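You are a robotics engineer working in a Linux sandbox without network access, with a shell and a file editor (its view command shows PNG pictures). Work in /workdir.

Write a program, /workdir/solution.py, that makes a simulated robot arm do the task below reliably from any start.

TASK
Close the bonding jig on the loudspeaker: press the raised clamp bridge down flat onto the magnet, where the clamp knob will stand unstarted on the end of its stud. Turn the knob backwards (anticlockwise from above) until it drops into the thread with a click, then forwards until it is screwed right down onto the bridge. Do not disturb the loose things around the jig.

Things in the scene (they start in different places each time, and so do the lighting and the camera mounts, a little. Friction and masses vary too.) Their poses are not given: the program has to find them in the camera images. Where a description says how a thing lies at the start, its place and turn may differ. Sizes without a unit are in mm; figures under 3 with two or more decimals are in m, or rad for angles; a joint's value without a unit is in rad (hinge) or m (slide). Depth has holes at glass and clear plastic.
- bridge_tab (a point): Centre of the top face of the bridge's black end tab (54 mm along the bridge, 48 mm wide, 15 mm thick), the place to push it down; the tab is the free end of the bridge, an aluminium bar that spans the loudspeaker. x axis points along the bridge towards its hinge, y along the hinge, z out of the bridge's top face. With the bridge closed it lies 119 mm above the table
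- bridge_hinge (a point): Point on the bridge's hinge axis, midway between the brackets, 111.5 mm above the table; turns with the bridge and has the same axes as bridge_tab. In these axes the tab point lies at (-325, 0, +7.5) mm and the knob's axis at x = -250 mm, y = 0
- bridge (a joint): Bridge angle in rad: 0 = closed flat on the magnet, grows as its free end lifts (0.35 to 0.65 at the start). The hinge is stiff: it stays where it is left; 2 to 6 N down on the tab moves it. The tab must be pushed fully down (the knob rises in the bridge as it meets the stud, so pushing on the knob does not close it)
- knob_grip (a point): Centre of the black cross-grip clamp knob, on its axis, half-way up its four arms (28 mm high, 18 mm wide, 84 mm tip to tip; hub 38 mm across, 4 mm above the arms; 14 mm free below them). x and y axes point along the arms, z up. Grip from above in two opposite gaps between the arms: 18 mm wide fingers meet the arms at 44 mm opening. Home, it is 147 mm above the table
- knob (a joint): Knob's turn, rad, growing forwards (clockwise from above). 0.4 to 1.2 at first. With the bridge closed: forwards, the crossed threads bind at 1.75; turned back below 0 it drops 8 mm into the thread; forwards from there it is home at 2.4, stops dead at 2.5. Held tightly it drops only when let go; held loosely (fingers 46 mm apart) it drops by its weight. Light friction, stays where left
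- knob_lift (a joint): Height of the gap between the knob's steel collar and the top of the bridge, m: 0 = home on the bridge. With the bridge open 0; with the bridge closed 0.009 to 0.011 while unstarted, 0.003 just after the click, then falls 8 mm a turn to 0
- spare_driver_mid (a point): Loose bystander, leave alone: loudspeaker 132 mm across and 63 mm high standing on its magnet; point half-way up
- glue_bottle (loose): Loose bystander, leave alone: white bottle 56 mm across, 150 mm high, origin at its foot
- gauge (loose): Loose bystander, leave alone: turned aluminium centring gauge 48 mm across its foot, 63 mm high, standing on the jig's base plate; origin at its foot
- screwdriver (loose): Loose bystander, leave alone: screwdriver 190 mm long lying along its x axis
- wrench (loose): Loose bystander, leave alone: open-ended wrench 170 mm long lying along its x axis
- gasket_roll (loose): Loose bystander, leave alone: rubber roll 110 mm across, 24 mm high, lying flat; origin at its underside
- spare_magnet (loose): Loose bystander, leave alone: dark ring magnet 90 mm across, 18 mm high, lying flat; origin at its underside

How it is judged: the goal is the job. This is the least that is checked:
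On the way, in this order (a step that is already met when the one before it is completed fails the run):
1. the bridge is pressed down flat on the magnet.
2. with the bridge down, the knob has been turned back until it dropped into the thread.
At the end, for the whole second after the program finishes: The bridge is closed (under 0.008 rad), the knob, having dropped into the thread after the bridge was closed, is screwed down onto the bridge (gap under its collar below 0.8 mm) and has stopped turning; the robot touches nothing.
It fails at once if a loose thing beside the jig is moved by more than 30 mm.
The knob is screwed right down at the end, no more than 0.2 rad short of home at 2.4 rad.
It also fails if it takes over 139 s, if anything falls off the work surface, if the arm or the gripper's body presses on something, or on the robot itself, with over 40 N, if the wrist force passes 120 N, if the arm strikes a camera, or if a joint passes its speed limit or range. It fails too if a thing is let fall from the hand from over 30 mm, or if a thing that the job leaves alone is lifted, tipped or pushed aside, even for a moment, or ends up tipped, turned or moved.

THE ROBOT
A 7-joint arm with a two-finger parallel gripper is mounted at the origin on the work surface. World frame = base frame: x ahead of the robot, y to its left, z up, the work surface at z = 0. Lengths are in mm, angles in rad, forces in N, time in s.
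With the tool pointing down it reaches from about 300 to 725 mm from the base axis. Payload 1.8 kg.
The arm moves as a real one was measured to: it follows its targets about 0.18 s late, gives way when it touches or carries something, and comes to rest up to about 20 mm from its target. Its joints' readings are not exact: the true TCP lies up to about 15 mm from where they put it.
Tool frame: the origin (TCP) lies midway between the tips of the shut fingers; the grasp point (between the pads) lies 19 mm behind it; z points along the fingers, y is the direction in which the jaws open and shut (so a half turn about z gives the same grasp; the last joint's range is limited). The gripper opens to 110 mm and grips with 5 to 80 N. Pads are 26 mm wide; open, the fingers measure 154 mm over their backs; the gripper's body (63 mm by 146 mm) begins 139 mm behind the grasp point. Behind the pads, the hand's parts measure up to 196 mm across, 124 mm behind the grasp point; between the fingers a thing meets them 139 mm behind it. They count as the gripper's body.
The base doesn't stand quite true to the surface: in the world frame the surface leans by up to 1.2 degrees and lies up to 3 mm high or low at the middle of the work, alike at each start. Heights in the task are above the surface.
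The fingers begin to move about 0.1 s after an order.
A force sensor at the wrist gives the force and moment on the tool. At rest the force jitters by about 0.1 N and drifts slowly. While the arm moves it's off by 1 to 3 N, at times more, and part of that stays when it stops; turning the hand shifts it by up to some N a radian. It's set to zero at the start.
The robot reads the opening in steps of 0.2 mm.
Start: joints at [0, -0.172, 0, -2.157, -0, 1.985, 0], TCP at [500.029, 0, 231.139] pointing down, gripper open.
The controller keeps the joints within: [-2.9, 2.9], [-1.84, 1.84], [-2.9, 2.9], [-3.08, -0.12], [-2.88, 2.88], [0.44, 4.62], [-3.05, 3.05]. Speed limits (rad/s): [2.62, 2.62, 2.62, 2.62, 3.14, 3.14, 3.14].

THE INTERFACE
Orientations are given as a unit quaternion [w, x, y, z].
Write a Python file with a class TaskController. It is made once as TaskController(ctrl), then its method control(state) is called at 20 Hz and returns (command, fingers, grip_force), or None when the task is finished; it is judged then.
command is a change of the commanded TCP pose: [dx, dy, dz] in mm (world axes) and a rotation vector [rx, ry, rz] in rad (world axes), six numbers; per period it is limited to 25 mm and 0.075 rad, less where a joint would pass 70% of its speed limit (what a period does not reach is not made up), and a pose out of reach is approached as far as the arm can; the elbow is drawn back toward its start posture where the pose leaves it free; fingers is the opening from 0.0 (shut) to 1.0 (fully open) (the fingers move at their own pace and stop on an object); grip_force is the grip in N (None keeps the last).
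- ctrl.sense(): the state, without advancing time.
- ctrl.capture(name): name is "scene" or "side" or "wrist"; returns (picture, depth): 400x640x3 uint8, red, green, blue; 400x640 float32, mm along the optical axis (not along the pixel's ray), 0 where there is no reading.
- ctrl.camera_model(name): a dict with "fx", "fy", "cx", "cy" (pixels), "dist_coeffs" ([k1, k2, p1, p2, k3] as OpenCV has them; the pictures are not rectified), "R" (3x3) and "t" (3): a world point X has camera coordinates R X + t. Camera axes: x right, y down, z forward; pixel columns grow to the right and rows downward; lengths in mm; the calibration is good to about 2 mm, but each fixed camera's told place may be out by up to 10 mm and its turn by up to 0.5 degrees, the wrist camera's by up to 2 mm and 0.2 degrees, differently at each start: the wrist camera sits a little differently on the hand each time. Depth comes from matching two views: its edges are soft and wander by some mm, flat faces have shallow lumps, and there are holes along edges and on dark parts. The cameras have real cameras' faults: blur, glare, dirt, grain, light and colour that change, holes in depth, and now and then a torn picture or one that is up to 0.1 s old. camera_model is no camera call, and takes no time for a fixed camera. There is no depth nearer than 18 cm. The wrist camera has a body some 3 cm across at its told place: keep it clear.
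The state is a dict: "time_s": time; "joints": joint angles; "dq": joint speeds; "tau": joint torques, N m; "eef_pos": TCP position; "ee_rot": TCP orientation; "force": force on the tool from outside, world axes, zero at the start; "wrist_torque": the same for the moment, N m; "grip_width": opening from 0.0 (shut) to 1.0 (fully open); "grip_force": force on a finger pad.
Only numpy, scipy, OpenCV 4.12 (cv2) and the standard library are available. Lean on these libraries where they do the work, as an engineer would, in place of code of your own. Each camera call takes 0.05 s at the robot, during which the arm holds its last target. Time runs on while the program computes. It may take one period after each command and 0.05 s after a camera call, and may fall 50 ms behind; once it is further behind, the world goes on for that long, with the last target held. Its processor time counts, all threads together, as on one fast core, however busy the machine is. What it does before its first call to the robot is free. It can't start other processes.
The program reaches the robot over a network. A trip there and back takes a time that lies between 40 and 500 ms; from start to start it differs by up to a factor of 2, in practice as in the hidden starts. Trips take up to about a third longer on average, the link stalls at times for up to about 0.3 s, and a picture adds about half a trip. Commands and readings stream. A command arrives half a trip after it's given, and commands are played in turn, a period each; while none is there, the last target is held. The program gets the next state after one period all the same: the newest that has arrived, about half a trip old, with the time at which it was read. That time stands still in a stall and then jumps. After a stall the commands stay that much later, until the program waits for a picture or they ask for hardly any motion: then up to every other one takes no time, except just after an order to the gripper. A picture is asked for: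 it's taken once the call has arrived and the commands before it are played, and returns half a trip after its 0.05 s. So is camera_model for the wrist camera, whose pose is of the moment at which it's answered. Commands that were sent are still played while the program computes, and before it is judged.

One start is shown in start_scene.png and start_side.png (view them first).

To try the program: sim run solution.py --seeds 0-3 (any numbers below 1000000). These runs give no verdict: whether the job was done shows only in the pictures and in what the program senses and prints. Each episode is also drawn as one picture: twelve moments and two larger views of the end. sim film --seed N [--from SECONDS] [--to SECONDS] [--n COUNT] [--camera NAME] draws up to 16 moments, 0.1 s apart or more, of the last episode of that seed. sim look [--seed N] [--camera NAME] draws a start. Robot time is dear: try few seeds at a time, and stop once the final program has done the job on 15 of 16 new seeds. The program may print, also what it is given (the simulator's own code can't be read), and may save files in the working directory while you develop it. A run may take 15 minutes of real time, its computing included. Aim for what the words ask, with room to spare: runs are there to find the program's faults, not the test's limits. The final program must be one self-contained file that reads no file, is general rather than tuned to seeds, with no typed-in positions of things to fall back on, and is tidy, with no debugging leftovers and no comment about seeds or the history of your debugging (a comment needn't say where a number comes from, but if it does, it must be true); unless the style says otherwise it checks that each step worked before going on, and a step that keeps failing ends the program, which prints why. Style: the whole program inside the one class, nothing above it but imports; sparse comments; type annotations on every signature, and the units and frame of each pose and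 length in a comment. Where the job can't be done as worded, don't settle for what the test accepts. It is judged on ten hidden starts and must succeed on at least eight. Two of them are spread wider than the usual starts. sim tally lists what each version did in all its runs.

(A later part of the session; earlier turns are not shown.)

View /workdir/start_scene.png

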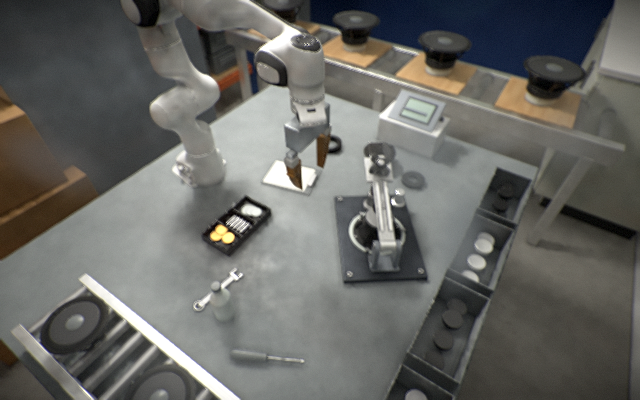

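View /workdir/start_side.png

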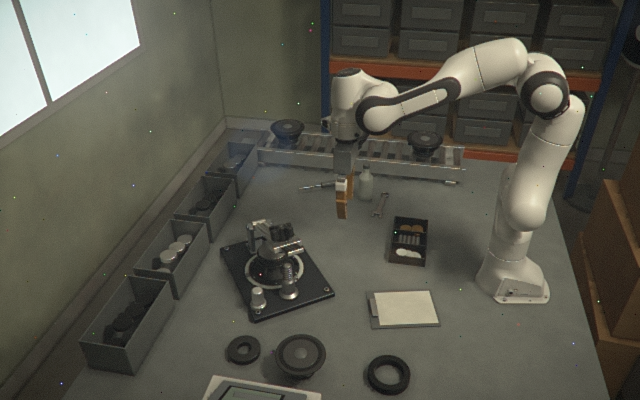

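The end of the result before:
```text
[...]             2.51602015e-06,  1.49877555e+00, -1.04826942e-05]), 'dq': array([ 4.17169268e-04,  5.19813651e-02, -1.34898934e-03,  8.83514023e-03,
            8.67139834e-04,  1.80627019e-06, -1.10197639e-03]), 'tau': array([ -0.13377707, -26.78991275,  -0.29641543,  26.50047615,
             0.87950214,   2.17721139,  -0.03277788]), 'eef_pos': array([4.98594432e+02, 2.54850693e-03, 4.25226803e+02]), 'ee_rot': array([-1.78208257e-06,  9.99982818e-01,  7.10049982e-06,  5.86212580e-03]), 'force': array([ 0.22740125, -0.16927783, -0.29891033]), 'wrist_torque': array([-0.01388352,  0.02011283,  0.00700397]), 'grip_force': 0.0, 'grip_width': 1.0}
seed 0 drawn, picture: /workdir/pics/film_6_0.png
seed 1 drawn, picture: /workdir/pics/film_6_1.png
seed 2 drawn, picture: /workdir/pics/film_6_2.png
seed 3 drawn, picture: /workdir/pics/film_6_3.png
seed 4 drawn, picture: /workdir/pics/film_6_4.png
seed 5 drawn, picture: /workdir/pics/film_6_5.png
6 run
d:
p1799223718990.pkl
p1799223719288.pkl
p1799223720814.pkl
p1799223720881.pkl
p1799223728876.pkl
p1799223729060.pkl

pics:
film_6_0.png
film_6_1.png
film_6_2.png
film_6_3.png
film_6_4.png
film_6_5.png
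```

```bash
cd /workdir; cat > v.py <<'E'
import pickle,glob,cv2,numpy as np
def col(d,a,b):
    c=cv2.applyColorMap(np.clip((d-a)/(b-a)*255,0,255).astype(np.uint8),cv2.COLORMAP_TURBO); c[d==0]=0; return c
fs=sorted(glob.glob('d/p*.pkl'))
for k in (0,1):
  rows=[]
  for f in fs[3*k:3*k+3]:
    o=pickle.load(open(f,'rb'))
    rows.append(np.hstack([o['scene'][0][...,::-1],o['w2'][0][...,::-1],col(o['w2'][1],250,700)]))
  cv2.imwrite(f'pics/a{k}.png',np.vstack(rows))
for n in('scene','side'):
    m=o[n][2];print(m,-m['R'].T@m['t'])
m=o['wrist'][2];print(-m['R'].T@m['t'])
E
python3 v.py
```

View /workdir/pics/a0.png

View /workdir/pics/a1.png

View /workdir/pics/film_6_0.png

```text
{'fx': 366.35, 'fy': 366.46, 'cx': 321.98, 'cy': 193.03, 'dist_coeffs': array([-0.0326 ,  0.03686, -0.00016, -0.00024, -0.01284]), 'R': array([[ 0.84993186,  0.52661442, -0.01711994],
       [ 0.35565484, -0.59737806, -0.71878306],
       [-0.3887486 ,  0.60482783, -0.69502361]]), 't': array([-455.18729964,  -39.56015302, 1443.98930435])} [ 962.2967656  -657.28909373  967.37871422]
{'fx': 512.1111111111111, 'fy': 512.1111111111111, 'cx': 324.9444444444444, 'cy': 211.94444444444443, 'dist_coeffs': array([-0.0057,  0.    ,  0.    ,  0.    ,  0.    ]), 'R': array([[-0.98337051, -0.18107608,  0.01392463],
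       [-0.11923872,  0.58591109, -0.80155494],
       [ 0.13698383, -0.78988584, -0.59775897]]), 't': array([ 520.03761635,  231.68139673, 1622.14828469])} [ 316.80696563 1239.73363694 1148.11772283]
[569.02223162  21.74817265 452.84991128]
```

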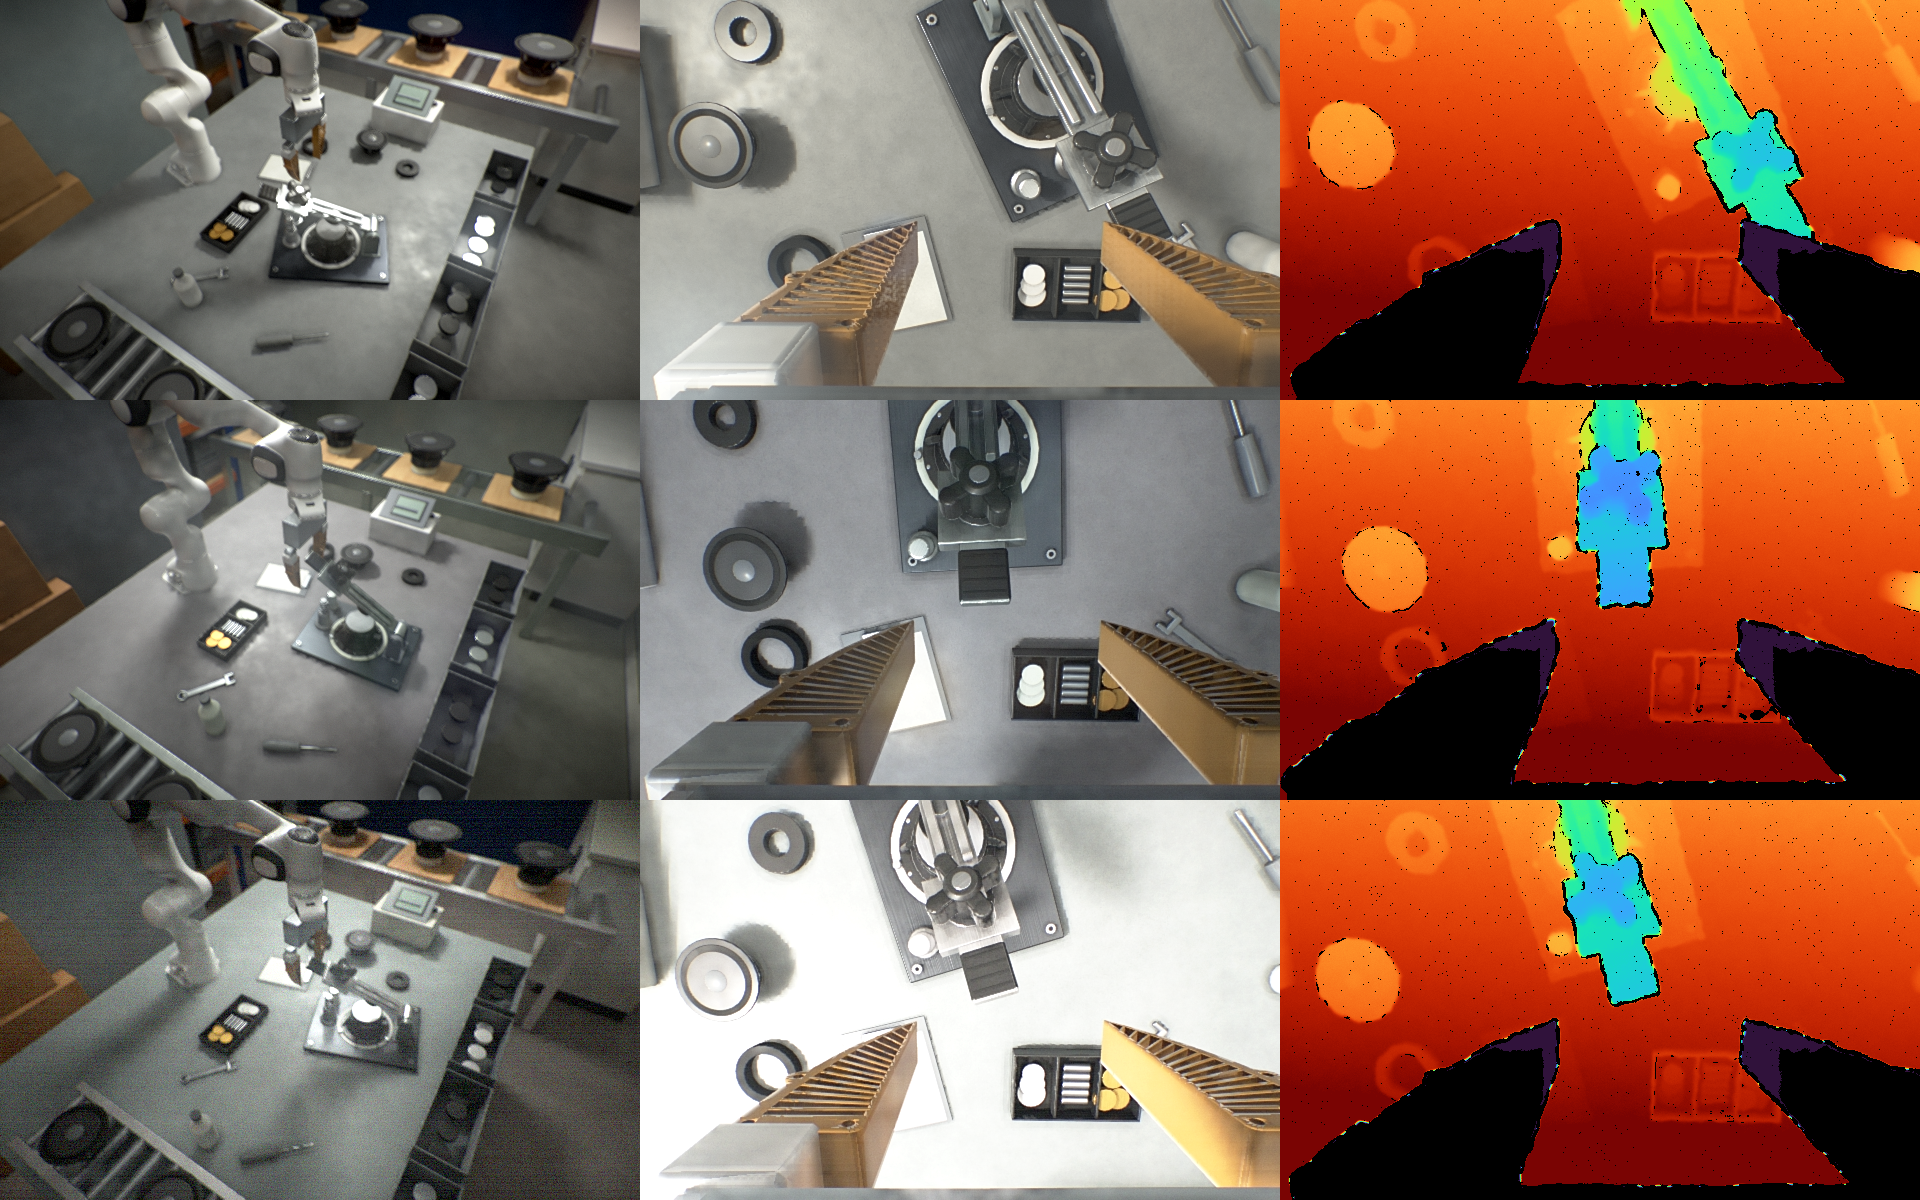

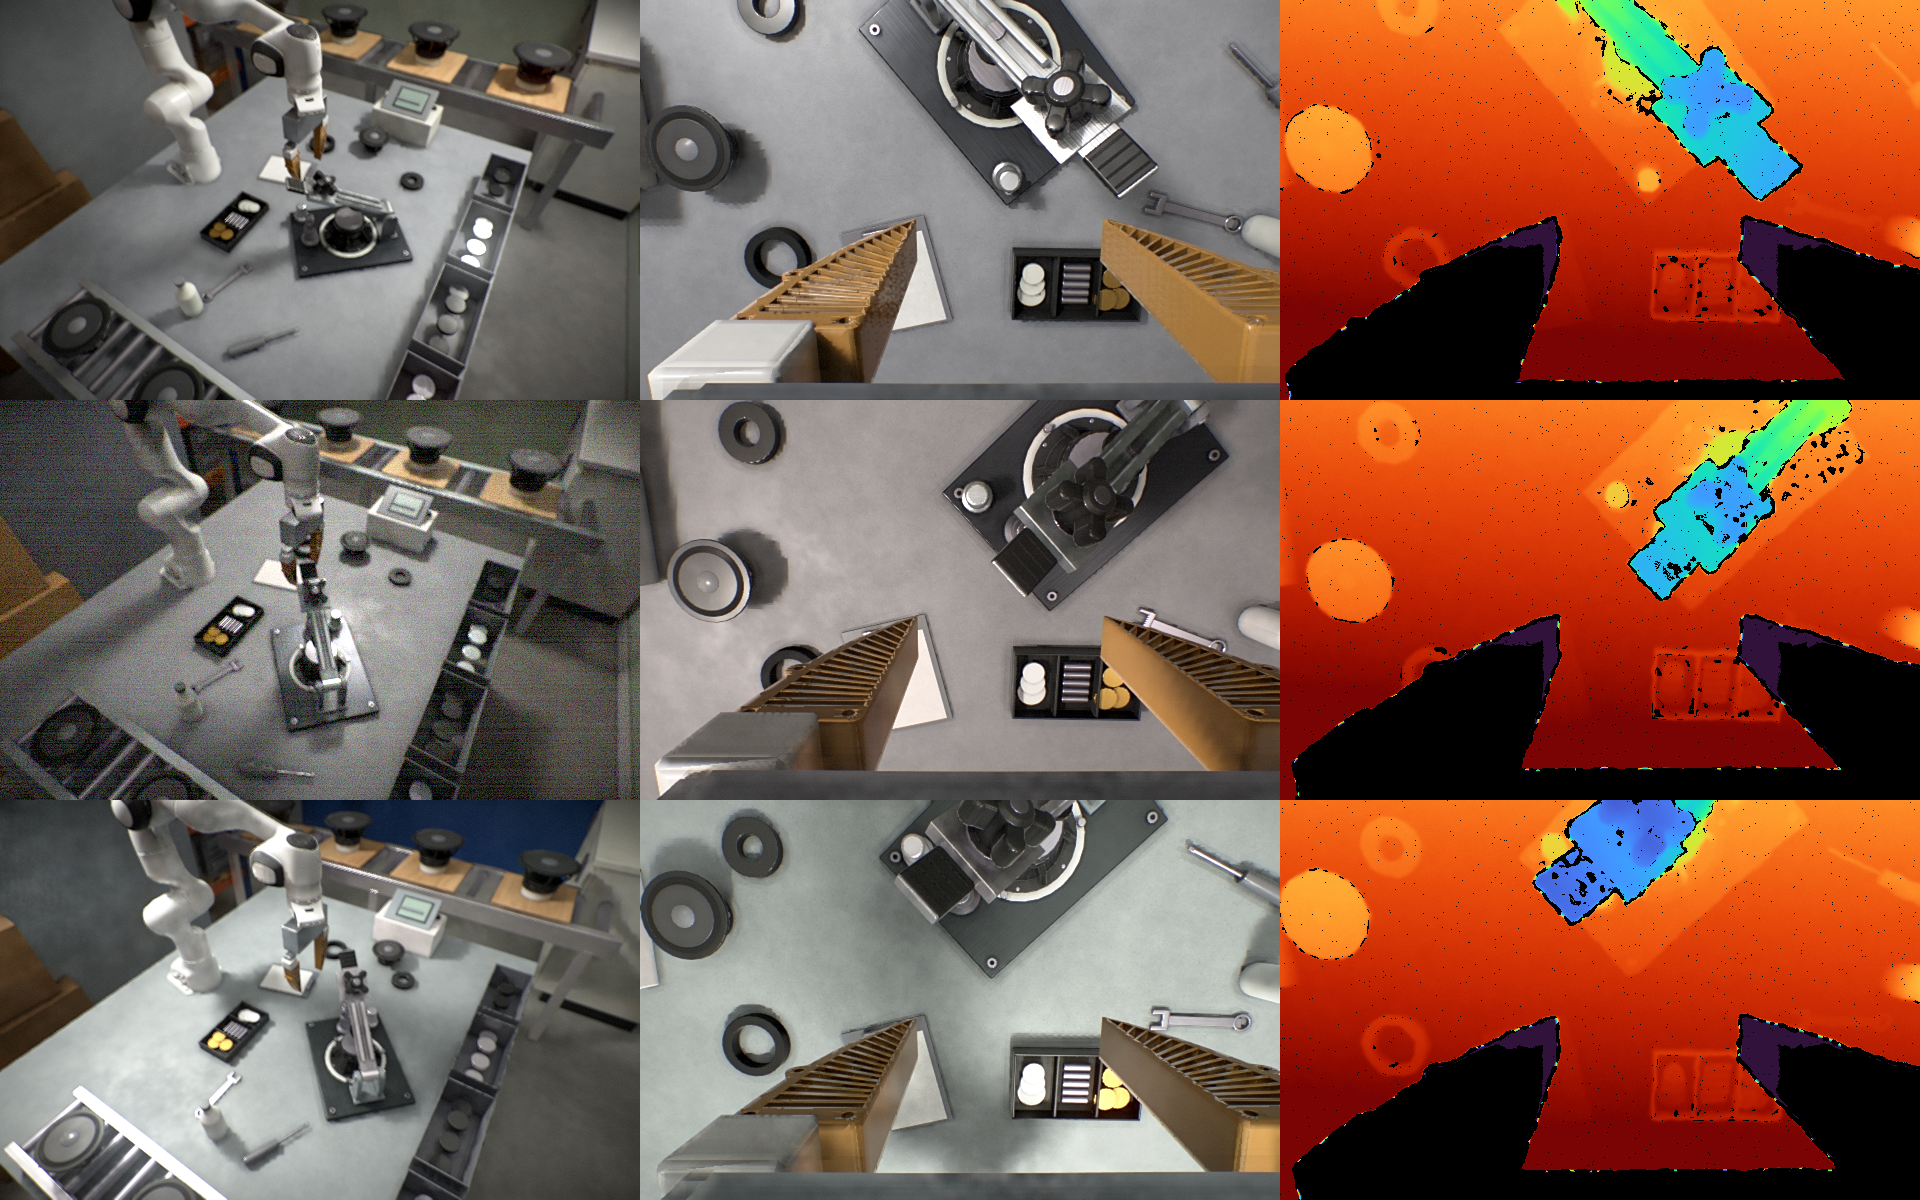

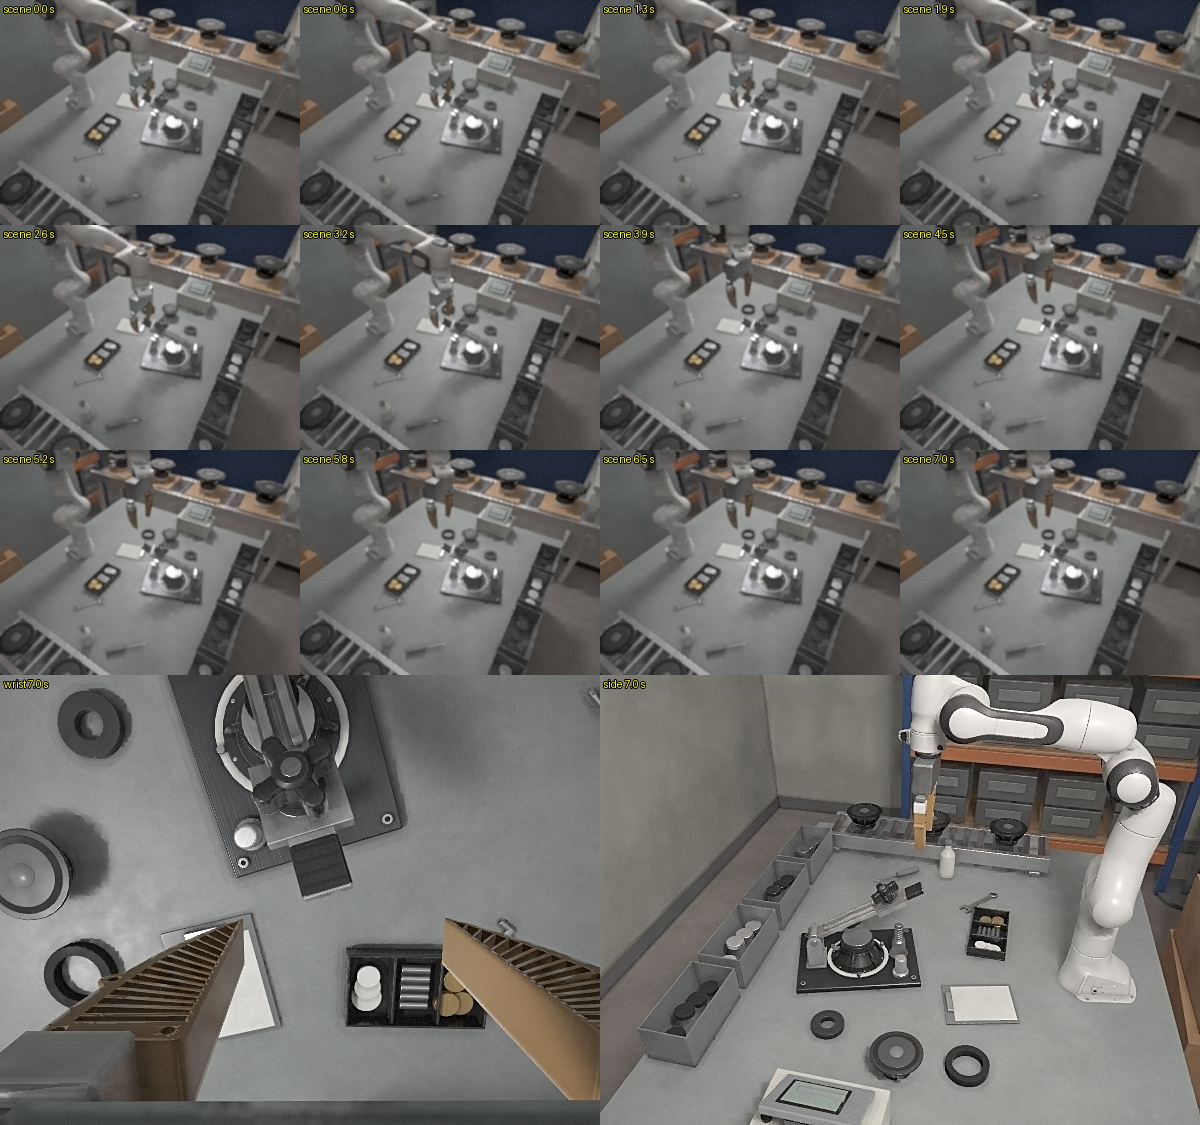

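```bash
cd /workdir; cat > g.py <<'E'
import pickle,glob,cv2,numpy as np
from v import col
def cloud(d,m):
    K=np.array([[m['fx'],0,m['cx']],[0,m['fy'],m['cy']],[0,0,1]])
    v,u=np.nonzero(d>0)
    r=cv2.undistortPoints(np.c_[u,v].astype(np.float32)[:,None],K,m['dist_coeffs'])[:,0]
    return (np.c_[r,np.ones(len(r))]*d[v,u,None]-m['t'])@m['R'],v,u
if __name__=='__main__':
  rows=[]
  for f in sorted(glob.glob('d/p*.pkl')):
    o=pickle.load(open(f,'rb')); im,d,m=o['w2']; P,v,u=cloud(d,m)
    s=abs(P[:,2])<25
    for th in (8,4,3):
        c=np.linalg.lstsq(np.c_[P[s,:2]-[550,0],np.ones(s.sum())],P[s,2],rcond=None)[0]
        h=P[:,2]-np.c_[P[:,:2]-[550,0],np.ones(len(P))]@c; s=abs(h)<th
    b=(h>125)&(h<380)&(abs(P[:,1])<230)&(d[v,u]>230)
    Q=np.c_[P[b,:2],h[b]]; mu=Q.mean(0); V=np.linalg.svd(Q-mu,full_matrices=False)[2]
    x=V[0]*np.sign(-V[0][2]); y=np.cross([0,0,1],x); y/=np.linalg.norm(y); z=np.cross(x,y)
    print(c,h[s].std(),mu,np.arctan2(x[1],x[0]),x[2])
    L=(Q-mu)@np.array([x,y,z]).T
    top=np.zeros((240,600,3),np.uint8); rgb=top.copy(); side=top.copy()
    cc=col(L[:,2:3]+100,70,150)[:,0]
    for p,k,k2 in zip(L,cc,im[v[b],u[b]]):
        cv2.circle(top,(int(p[0]*1.6+240),int(120-p[1]*1.6)),1,k.tolist(),-1)
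        cv2.circle(rgb,(int(p[0]*1.6+240),int(120-p[1]*1.6)),1,k2[::-1].tolist(),-1)
        cv2.circle(side,(int(p[0]*1.6+240),int(120-p[2]*1.6)),0,(255,255,255),-1)
    rows.append(np.hstack([top,rgb,side]))
  cv2.imwrite('pics/g.png',np.vstack(rows))
E
python3 g.py | tail -6; python3 -c "import matplotlib"
```

View /workdir/pics/g.png

```text
[ 8.20212579e-03 -2.22111210e-02  9.15493898e+00] 1.1755543724108233 [ 567.18198402 -104.81471941  209.48117695] 0.41531313114630497 -0.43735203332908285
[ 7.48384287e-03 -1.99488244e-02  1.21981844e+01] 1.1737744035959994 [584.85693255  11.1918333  257.5997974 ] 0.04240266050639219 -0.4345710668930379
[ 0.00794334 -0.0178477   5.69561489] 1.1811051735221687 [587.95541619  22.93992489 240.71392524] 0.2903426443869102 -0.3904586080038388
[ 7.40027759e-03 -1.91325032e-02  1.25671921e+01] 1.172367496093701 [593.67963278 -62.20723917 238.8779536 ] 0.6724790443401241 -0.48071185732801985
[ 0.00847997 -0.02088251  6.15627246] 1.1823259981333356 [591.0127141  -94.27890681 240.3730904 ] -0.7991851818069785 -0.4594545365946024
[ 0.00702658 -0.02028726  6.00909107] 1.1872837437448467 [627.08748391  10.24954783 291.56664235] -0.9270938880150831 -0.426569192286332
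Traceback (most recent call last):
  File "<string>", line 1, in <module>
    import matplotlib
ModuleNotFoundError: No module named 'matplotlib'
```

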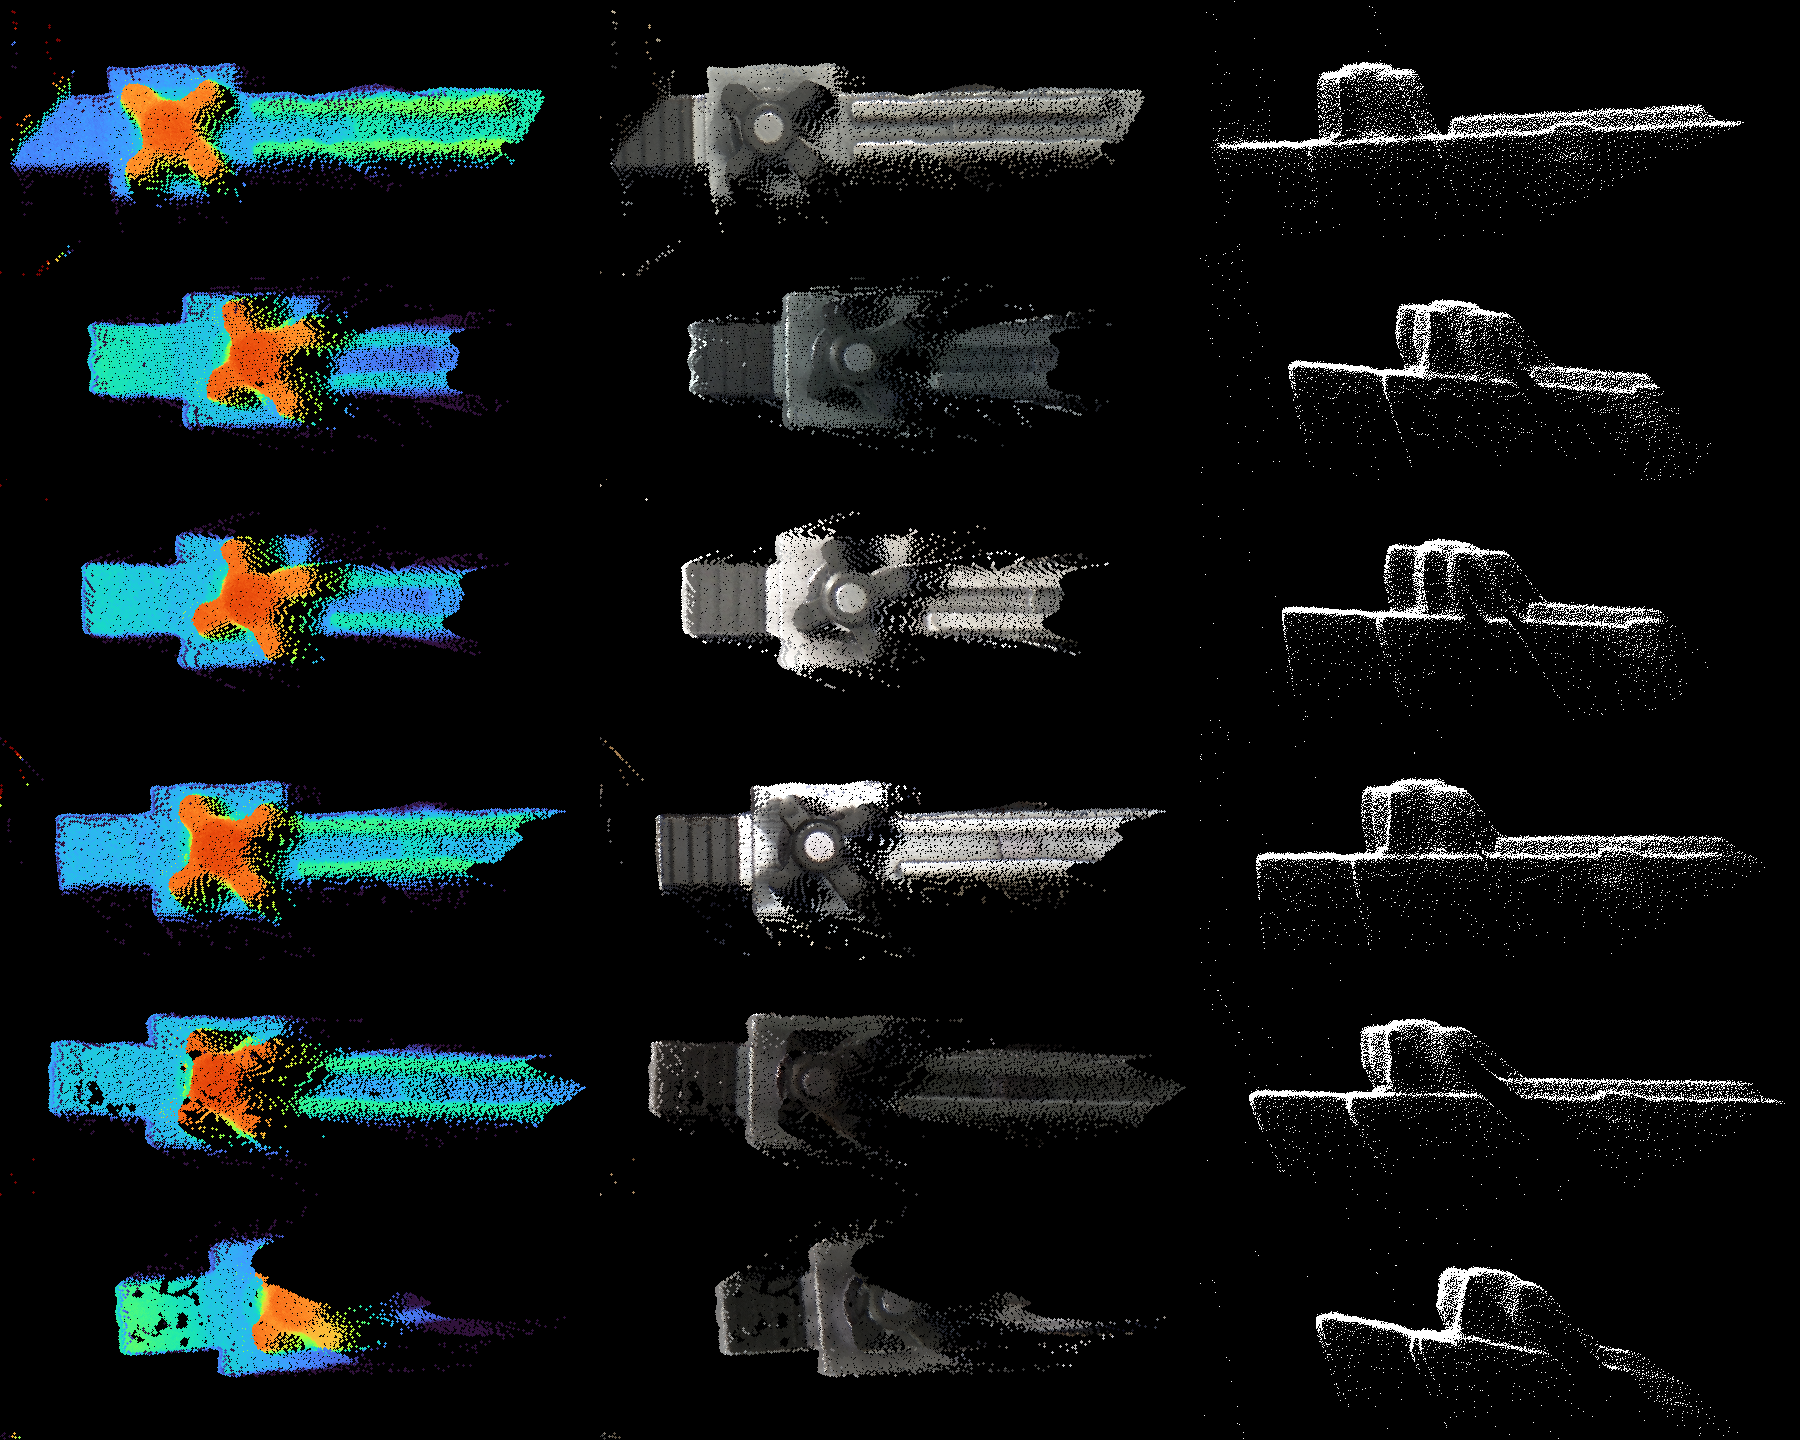

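```bash
cd /workdir; cat > solution.py <<'E'
from collections.abc import Generator
from dataclasses import dataclass, replace
from typing import Any

import cv2
import numpy as np
from scipy.optimize import least_squares
from scipy.spatial.transform import Rotation
from scipy.special import expit


class TaskController:
    """Presses the jig's bridge shut, backs the knob into its thread and screws it home.

    Lengths are in mm, angles in rad, forces in N, moments in N m, times in s.
    World frame: the robot's base. Bridge frame: origin on the hinge axis, x towards
    the hinge, z out of the top face. A yaw is anticlockwise about the table's normal.
    """

    Command = tuple[np.ndarray, float, float]
    Steps = Generator[Command, None, Any]

    PERIOD = 0.05
    ATTEMPTS = 3
    FULL_OPENING = 110.0  # mm between the fingers

    HINGE_HEIGHT = 111.5  # mm above the table
    TOP = 7.5  # mm, bridge frame z of the top face
    TAB_X, KNOB_X = -325.0, -250.0  # mm, bridge frame
    ARM_TOP, HUB_TOP = 42.0, 46.0  # mm above the top face with the knob home
    HOME_TURN = 2.4

    class Failure(Exception):
        """A step that cannot be completed."""

    @dataclass
    class Jig:
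        hinge: np.ndarray  # mm, world
        table: Rotation  # the table's axes in the world
        heading: float  # yaw of the bridge's x axis
        angle: float  # bridge joint
        turn: float  # knob joint
        lift: float  # mm, gap under the knob's collar

        def axes(self) -> np.ndarray:
            return (self.table * Rotation.from_euler("ZY", [self.heading, self.angle])).as_matrix()

        def to_world(self, local: Any) -> np.ndarray:  # mm, bridge frame to world
            return self.hinge + np.asarray(local) @ self.axes().T

        def to_local(self, world: np.ndarray) -> np.ndarray:  # mm, world to bridge frame
            return (world - self.hinge) @ self.axes()

    @dataclass
    class View:
        points: np.ndarray  # mm, world, one for each pixel
        valid: np.ndarray  # pixels with a reading beyond the fingers
        smooth: np.ndarray  # valid pixels away from depth edges
        eye: np.ndarray  # mm, world, the camera's centre

    def __init__(self, ctrl: Any) -> None:
        self.ctrl = ctrl
        self.state = ctrl.sense()
        self.target = self.tcp()  # mm, world, commanded TCP
        self.target_rot = self.tcp_rot()  # world, commanded orientation
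        self.opening = self.FULL_OPENING
        self.grip_force = 20.0
        self.table = Rotation.identity()
        self.rays: np.ndarray | None = None  # camera frame, unit depth
        self.mount = np.zeros(3)  # mm, tool frame, the wrist camera's centre
        self.steps = self.run()

    def control(self, state: dict) -> Command | None:
        self.state = state
        try:
            return next(self.steps, None)
        except self.Failure as failure:
            print(f"Stopped: {failure}")
            return None

    # ---- The job ----

    def run(self) -> Steps:
        jig = yield from self.find_jig()
        jig = yield from self.close_bridge(jig)
        jig = yield from self.start_thread(jig)
        jig = yield from self.screw_home(jig)
        print(f"Done: bridge {jig.angle:.3f} rad, knob {jig.turn:.2f} rad, gap {jig.lift:.1f} mm")

    def find_jig(self) -> Steps:
        start = self.tcp()
        yield from self.move(start + [0, 0, 200], self.target_rot, speed=220)
        yield from self.move(start + [60, 0, 240], Rotation.from_rotvec([0, -0.12, 0]) * self.hand(0), speed=220)
        yield from self.settle()
        view = self.look()
        jig = self.detect_bridge(view)
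        knob = jig.to_world([self.KNOB_X, 0, self.TOP + self.HUB_TOP])
        rot = self.hand(jig.heading)
        yield from self.move(knob + [0, 0, 320] - rot.apply(self.mount), rot)
        yield from self.settle()
        return self.fit_bridge(self.look(), jig)[0]

    def close_bridge(self, jig: Jig) -> Steps:
        yield from self.press_tab(jig)
        jig = yield from self.inspect(replace(jig, angle=0.0, lift=10.0))
        return jig

    def start_thread(self, jig: Jig) -> Steps:
        jig = yield from self.turn_knob(jig, -0.35)
        jig = yield from self.inspect(replace(jig, lift=3.0))
        return jig

    def screw_home(self, jig: Jig) -> Steps:
        jig = yield from self.turn_knob(jig, 2.6)
        jig = yield from self.inspect(replace(jig, lift=0.0))
        return jig

    def press_tab(self, jig: Jig) -> Steps:
        rot = self.hand(jig.heading)
        self.opening = 0.0

        def tab(angle: float) -> np.ndarray:  # mm, world
            return replace(jig, angle=angle).to_world([self.TAB_X, 0, self.TOP])

        angle = jig.angle + 0.09
        yield from self.move(tab(angle) + [0, 0, 25], rot)
        yield from self.reach(tab(angle), rot, tolerance=4.0)
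        rest = self.state["force"].copy()
        while angle > -0.12:
            load = (self.state["force"] - rest)[2]
            if load > 16.0:
                break
            step = (45.0 if angle > 0.03 else 8.0) * self.PERIOD / -self.TAB_X
            yield self.command(tab(angle - step) - tab(angle))
            angle -= step
        yield from self.settle()
        yield from self.move(self.target + [0, 0, 70], self.target_rot)

    def inspect(self, jig: Jig) -> Steps:
        self.opening = self.FULL_OPENING
        rot = self.hand(jig.heading)
        eye = jig.to_world([self.KNOB_X, 0, self.TOP + self.HUB_TOP + 275])
        yield from self.move(eye - rot.apply(self.mount), rot)
        yield from self.settle()
        view = self.look()
        return self.fit_knob(view, self.fit_bridge(view, jig)[0])

    def turn_knob(self, jig: Jig, goal: float) -> Steps:
        sweep = goal - jig.turn
        grip = jig.to_world([self.KNOB_X, 0, self.TOP + 17 + jig.lift / 2])  # mm, world
        yaw = jig.heading - jig.turn + np.pi / 4
        yaw = self.nearest(yaw, np.arctan2(grip[1], grip[0]) + sweep / 2)
        rot = self.hand(yaw)
        up = self.table.apply([0, 0, 1])
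        self.opening = 72.0
        yield from self.move(grip + 55 * up, rot)
        yield from self.reach(grip + 45 * up, rot, tolerance=3.0)
        yield from self.move(self.target - 45 * up, self.target_rot, speed=60)
        yield from self.reach(grip, rot, tolerance=1.0)
        self.opening, self.grip_force = 30.0, 5.0
        yield from self.wait(1.5)
        self.opening = 47.0
        yield from self.wait(1.0)
        rest = self.state["wrist_torque"].copy()
        done = 0.0
        while done < abs(sweep):
            if abs((self.state["wrist_torque"] - rest) @ up) > 0.8:
                break
            step = (0.5 if jig.turn + done < 2.1 or sweep < 0 else 0.15) * self.PERIOD
            yield self.command(rotation=-np.sign(sweep) * step * up)
            done += step
        yield from self.settle()
        turn = jig.turn + np.sign(sweep) * done
        self.opening = 72.0
        yield from self.wait(0.8)
        yield from self.move(self.target + 60 * up, self.target_rot)
        return replace(jig, turn=turn)

    # ---- Motion ----

    def tcp(self) -> np.ndarray:  # mm, world
        return np.array(self.state["eef_pos"], float)

    def tcp_rot(self) -> Rotation:
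        return Rotation.from_quat(np.roll(self.state["ee_rot"], -1))

    def hand(self, yaw: float) -> Rotation:
        """World orientation of the tool pointing at the table, its x axis at this yaw."""
        return self.table * Rotation.from_euler("ZX", [yaw, np.pi])

    @staticmethod
    def nearest(angle: float, reference: float) -> float:
        """The angle plus the quarter turns that bring it nearest to the reference."""
        return angle + np.pi / 2 * round((reference - angle) / (np.pi / 2))

    def command(self, shift: Any = (0, 0, 0), rotation: Any = (0, 0, 0)) -> Command:
        """One period's command: a shift in mm and a rotation vector, both in world axes."""
        self.target = self.target + shift
        self.target_rot = Rotation.from_rotvec(rotation) * self.target_rot
        return np.r_[shift, rotation].astype(float), self.opening / self.FULL_OPENING, self.grip_force

    def wait(self, seconds: float) -> Steps:
        for _ in range(round(seconds / self.PERIOD)):
            yield self.command()

    def settle(self) -> Steps:
        # This call returns only once the commands under way have been played.
        self.ctrl.camera_model("wrist")
        yield from self.wait(0.3)
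        for _ in range(30):
            if np.abs(self.state["dq"]).max() < 0.008:
                return
            yield self.command()

    def move(self, position: np.ndarray, rot: Rotation, speed: float = 150.0) -> Steps:
        """Eases the commanded TCP to a world pose (mm) at a mean speed in mm/s."""
        shift = position - self.target
        rotation = (rot * self.target_rot.inv()).as_rotvec()
        seconds = max(np.linalg.norm(shift) / speed, np.linalg.norm(rotation) / 0.9, 0.3)
        phase = np.linspace(0, np.pi, int(np.ceil(seconds / self.PERIOD)) + 1)
        for share in np.diff(-np.cos(phase) / 2):
            yield self.command(share * shift, share * rotation)

    def reach(self, position: np.ndarray, rot: Rotation, tolerance: float) -> Steps:
        """Corrects the command until the measured TCP is at a world pose (mm)."""
        for _ in range(4):
            yield from self.settle()
            error = position - self.tcp()
            twist = rot * self.tcp_rot().inv()
            if np.linalg.norm(error) < tolerance and twist.magnitude() < 0.02:
                return
            yield from self.move(self.target + error, twist * self.target_rot)

    # ---- Perception ----

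    def look(self) -> View:
        _, depth = self.ctrl.capture("wrist")
        model = self.ctrl.camera_model("wrist")
        if self.rays is None:
            matrix = np.array([[model["fx"], 0, model["cx"]], [0, model["fy"], model["cy"]], [0, 0, 1]])
            pixels = np.indices(depth.shape, np.float32)[::-1].reshape(2, -1).T
            flat = cv2.undistortPoints(np.ascontiguousarray(pixels)[:, None], matrix, model["dist_coeffs"])
            self.rays = np.dstack([flat.reshape(*depth.shape, 2), np.ones(depth.shape)])
        eye = -model["R"].T @ model["t"]
        self.mount = self.tcp_rot().inv().apply(eye - self.tcp())
        fingers = cv2.dilate(((depth > 0) & (depth < 240)).astype(np.uint8), np.ones((9, 9), np.uint8))
        valid = (depth > 0) & (fingers == 0)
        jump = cv2.morphologyEx(cv2.medianBlur(depth, 3), cv2.MORPH_GRADIENT, np.ones((3, 3), np.uint8))
        return self.View(eye + (self.rays * depth[..., None]) @ model["R"], valid, valid & (jump < 8), eye)

    def fit_table(self, view: View) -> np.ndarray:
        """Sets the table's axes and returns a point on it (mm, world)."""
        points = view.points[view.smooth][::20]
        points = points[np.abs(points[:, 2]) < 40]
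        design = np.c_[points[:, :2], np.ones(len(points))]
        plane = np.array([0, 0, np.median(points[:, 2])])
        for band in (12, 8, 5, 3, 3):
            near = np.abs(design @ plane - points[:, 2]) < band
            plane = np.linalg.lstsq(design[near], points[near, 2], rcond=None)[0]
        self.table = Rotation.from_rotvec([plane[1], -plane[0], 0])
        return np.array([0, 0, plane[2]])

    def detect_bridge(self, view: View) -> Jig:
        origin = self.fit_table(view)
        points = (view.points - origin) @ self.table.as_matrix()  # mm, table frame
        tall = view.smooth & (points[..., 2] > 135) & (points[..., 2] < 400)
        count, labels = cv2.connectedComponents(cv2.dilate(tall.astype(np.uint8), np.ones((9, 9), np.uint8)))
        sizes = np.bincount(labels[tall & (points[..., 2] > 180)], minlength=count)
        blob = points[tall & (labels == sizes.argmax())]
        centre = blob.mean(axis=0)
        along = np.linalg.svd(blob - centre, full_matrices=False)[2][0]
        along *= -np.sign(along[2])
        reach = (blob - centre) @ along
        end = np.median(blob[reach < np.percentile(reach, 1) + 40], axis=0)
        heading = np.arctan2(along[1], along[0])
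        angle = np.arcsin(np.clip((end[2] - self.HINGE_HEIGHT - self.TOP) / 332, 0, 0.8))
        jig = self.Jig(np.zeros(3), self.table, heading, angle, np.pi / 4, 0.0)
        jig.hinge = origin + self.table.apply(end) - jig.to_world([-332, 0, self.TOP])
        return self.fit_bridge(view, jig)[0]

    def cross_distance(self, xy: np.ndarray, turn: float) -> np.ndarray:
        """Signed distance (mm) to the knob's outline of points (mm, bridge axes) about its axis."""
        cos, sin = np.cos(turn), np.sin(turn)
        folded = np.abs(xy @ [[cos, sin], [-sin, cos]])
        arms = np.hypot(np.maximum(folded.max(axis=1) - 33, 0), folded.min(axis=1)) - 9
        return np.minimum(arms, np.hypot(*xy.T) - 19)

    def model_distance(self, local: np.ndarray, turn: float, lift: float) -> np.ndarray:
        """Signed distance (mm) of points (mm, bridge frame) to the bridge with its knob."""
        x, y, z = local[:, 0], np.abs(local[:, 1]), local[:, 2] - self.TOP
        radial = local[:, :2] - [self.KNOB_X, 0]

        def solid(*beyond: np.ndarray) -> np.ndarray:
            faces = np.array(beyond)
            return np.linalg.norm(np.maximum(faces, 0), axis=0) + np.minimum(faces.max(axis=0), 0)

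        bar = solid(-352 - x, y - 24, z)
        plate = solid(np.abs(radial[:, 0]) - 42, y - 42, z)
        ribs = solid(np.abs(x + 118) - 82, np.abs(y - 14) - 5, z - 10)
        arms = solid(self.cross_distance(radial, turn), z - self.ARM_TOP - lift)
        hub = solid(np.hypot(*radial.T) - 19, z - self.HUB_TOP - lift)
        return np.min([bar, plate, ribs, arms, hub], axis=0)

    def fit_bridge(self, view: View, jig: Jig) -> tuple[Jig, float]:
        """Refines the jig against the depth; also returns the share of points that it explains."""
        cloud = view.points[view.smooth]

        def posed(values: np.ndarray) -> "TaskController.Jig":
            # Parametrised at the knob, where the data are, to keep the fit well conditioned.
            trial = self.Jig(np.zeros(3), self.table, *values[3:])
            trial.hinge = values[:3] - trial.to_world([self.KNOB_X, 0, 0])
            return trial

        def residuals(values: np.ndarray, points: np.ndarray) -> np.ndarray:
            trial = posed(values)
            return self.model_distance(trial.to_local(points), trial.turn, trial.lift)

        for margin, scale in ((25, 4.0), (8, 1.5)):
            x, y, z = jig.to_local(cloud).T
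            points = cloud[(np.abs(x + 205) < 150 + margin) & (np.abs(y) < 42 + margin) & (z > 2 - margin / 2) & (z < 90)]
            points = points[:: max(len(points) // 2500, 1)]
            start = np.r_[jig.to_world([self.KNOB_X, 0, 0]), jig.heading, jig.angle, jig.turn, jig.lift]
            fit = least_squares(residuals, start, args=(points,), loss="cauchy", f_scale=scale,
                                x_scale=[1, 1, 1, 0.01, 0.01, 0.03, 1], max_nfev=25, ftol=1e-4)
            jig = posed(fit.x)
        return jig, float(np.mean(np.abs(fit.fun) < 3))

    def fit_knob(self, view: View, jig: Jig) -> Jig:
        """Refines the knob's axis and turn from its outline just under the arms' tops."""
        local, eye = jig.to_local(view.points[view.valid]), jig.to_local(view.eye)
        level = self.TOP + self.ARM_TOP + jig.lift - 8
        crossing = eye + (local - eye) * ((level - eye[2]) / (local[:, 2] - eye[2]))[:, None]
        radial = crossing[:, :2] - [self.KNOB_X, 0]
        near = np.hypot(*radial.T) < 52
        radial, on_knob = radial[near], local[near, 2] > level

        def residuals(values: np.ndarray) -> np.ndarray:
            return expit((values[3] - self.cross_distance(radial - values[:2], values[2])) / 1.5) - on_knob

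        fit = least_squares(residuals, [0, 0, jig.turn, 0], x_scale=[1, 1, 0.03, 1], max_nfev=20, ftol=1e-4)
        return replace(jig, hinge=jig.to_world([*fit.x[:2], 0]), turn=fit.x[2])
E
cat > tail.py <<'E'

import pickle, time, os
_B=TaskController
class TaskController(_B):
    def __init__(s,c):
        s.log=[]; s.views=[]; s.jigs=[]
        class P:
            def sense(_): return c.sense()
            def camera_model(_,n):
                m=c.camera_model(n)
                if s.views and s.views[-1][2] is None: s.views[-1][2]=m
                return m
            def capture(_,n):
                r=c.capture(n); s.views.append([r[0],r[1],None,s.state]); return r
        super().__init__(P())
    def pj(s,n,j,x=''):
        print('%5.1f %s knob %s head %.3f ang %.4f turn %.3f lift %.1f'%(s.state['time_s'],n,np.round(j.to_world([-250,0,7.5]),1),j.heading,j.angle,j.turn,j.lift),x)
        s.jigs.append((len(s.views)-1,n,j.hinge,j.table.as_rotvec(),j.heading,j.angle,j.turn,j.lift))
    def fit_bridge(s,*a,**k):
        r=super().fit_bridge(*a,**k)
        if isinstance(r,tuple): s.pj('bridge',r[0],np.round(r[1:],2))
        elif r is not None: s.pj('bridge',r)
        return r
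    def fit_knob(s,*a,**k):
        r=super().fit_knob(*a,**k)
        if r is not None: s.pj('knob  ',r)
        return r
    def control(s,st):
        try: r=super().control(st)
        except Exception:
            import traceback; traceback.print_exc(); r=None
        g=s.steps; names=[]
        while g is not None and hasattr(g,'gi_code'): names.append(g.gi_code.co_name); g=g.gi_yieldfrom
        s.log.append((st,s.target.copy(),s.target_rot.as_quat(),s.opening,'/'.join(names[1:])))
        if r is None:
            f='d/r%d.pkl'%(time.time()*1000%1e8); print(f)
            pickle.dump((s.log,s.views,s.jigs),open(f,'wb'))
        return r
E
cat > tr.py <<'E'
import pickle,sys,numpy as np
from scipy.spatial.transform import Rotation as R
np.set_printoptions(suppress=True,linewidth=200)
L,V,J=pickle.load(open(sys.argv[1],'rb')); a,b,n=float(sys.argv[2]),float(sys.argv[3]),int(sys.argv[4])
f=lambda v,p=1:' '.join(f'{x:6.{p}f}' for x in v)
for st,t,q,o,nm in L[::n]:
    if a<=st['time_s']<=b:
        r=R.from_quat(np.roll(st['ee_rot'],-1)); m=r.as_matrix()
        print(f"{st['time_s']:5.1f} p",f(st['eef_pos']),'e',f(t-st['eef_pos']),'yaw',f([np.arctan2(m[1,0],m[0,0])],2),f((R.from_quat(q)*r.inv()).as_rotvec(),3),'F',f(st['force']),'Tz',f(st['wrist_torque'][2:],2),'w',f([st['grip_width']*110,st['grip_force']]),nm.split('/',1)[-1])
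E
cat solution.py tail.py > dbg.py; sim run dbg.py --seeds 0-1
```

```text
seed 0: ran (70.49 s, 0.86 s of it while the program computed)
  peaks (forces smoothed over 0.04 s; joint_speed as a share of its limit): {'wrist_N': 20.87, 'joint_speed': 0.44}
  printed:
      2.0 bridge knob [588.2  22.  233.7] head 0.293 ang 0.4520 turn 1.217 lift 0.1 [0.98]
      5.0 bridge knob [587.4  24.8 234.2] head 0.289 ang 0.4503 turn 1.167 lift -0.1 [0.98]
     21.2 bridge knob [560.7  19.3 126. ] head 0.320 ang -0.0014 turn 1.249 lift 9.3 [0.98]
     21.2 knob   knob [559.6  19.9 126. ] head 0.320 ang -0.0014 turn 1.204 lift 9.3 
     42.1 bridge knob [559.5  21.6 125.9] head 0.283 ang -0.0014 turn -0.399 lift 3.2 [0.98]
     42.1 knob   knob [559.5  19.2 126. ] head 0.283 ang -0.0014 turn -0.383 lift 3.2 
     67.6 bridge knob [560.9  18.3 126.1] head 0.326 ang -0.0029 turn 2.541 lift 0.0 [0.98]
     67.6 knob   knob [559.4  19.3 126.1] head 0.326 ang -0.0029 turn 2.514 lift 0.0 
    Done: bridge -0.003 rad, knob 2.51 rad, gap 0.0 mm
    d/r23961082.pkl
seed 1: ran (67.42 s, 0.81 s of it while the program computed)
  peaks (forces smoothed over 0.04 s; joint_speed as a share of its limit): {'wrist_N': 20.68, 'joint_speed': 0.44}
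  printed:
      2.1 bridge knob [587.9  10.9 256.7] head 0.045 ang 0.5349 turn 1.036 lift -0.5 [0.97]
      4.7 bridge knob [587.6  12.7 256. ] head 0.053 ang 0.5344 turn 1.012 lift -0.5 [0.98]
     21.4 bridge knob [548.   14.3 129.5] head 0.073 ang -0.0014 turn 1.077 lift 8.9 [0.98]
     21.4 knob   knob [547.4  14.7 129.5] head 0.073 ang -0.0014 turn 1.028 lift 8.9 
     40.4 bridge knob [548.7  16.2 129.6] head 0.051 ang -0.0008 turn -0.397 lift 2.7 [0.98]
     40.4 knob   knob [547.4  14.6 129.6] head 0.051 ang -0.0008 turn -0.364 lift 2.7 
     64.6 bridge knob [548.5  16.1 129.6] head 0.051 ang -0.0019 turn 2.543 lift -0.4 [0.99]
     64.6 knob   knob [547.8  14.5 129.6] head 0.051 ang -0.0019 turn 2.483 lift -0.4 
    Done: bridge -0.002 rad, knob 2.48 rad, gap -0.4 mm
    d/r23955784.pkl
seed 0 drawn, picture: /workdir/pics/film_8_0.png
seed 1 drawn, picture: /workdir/pics/film_8_1.png
2 run
```

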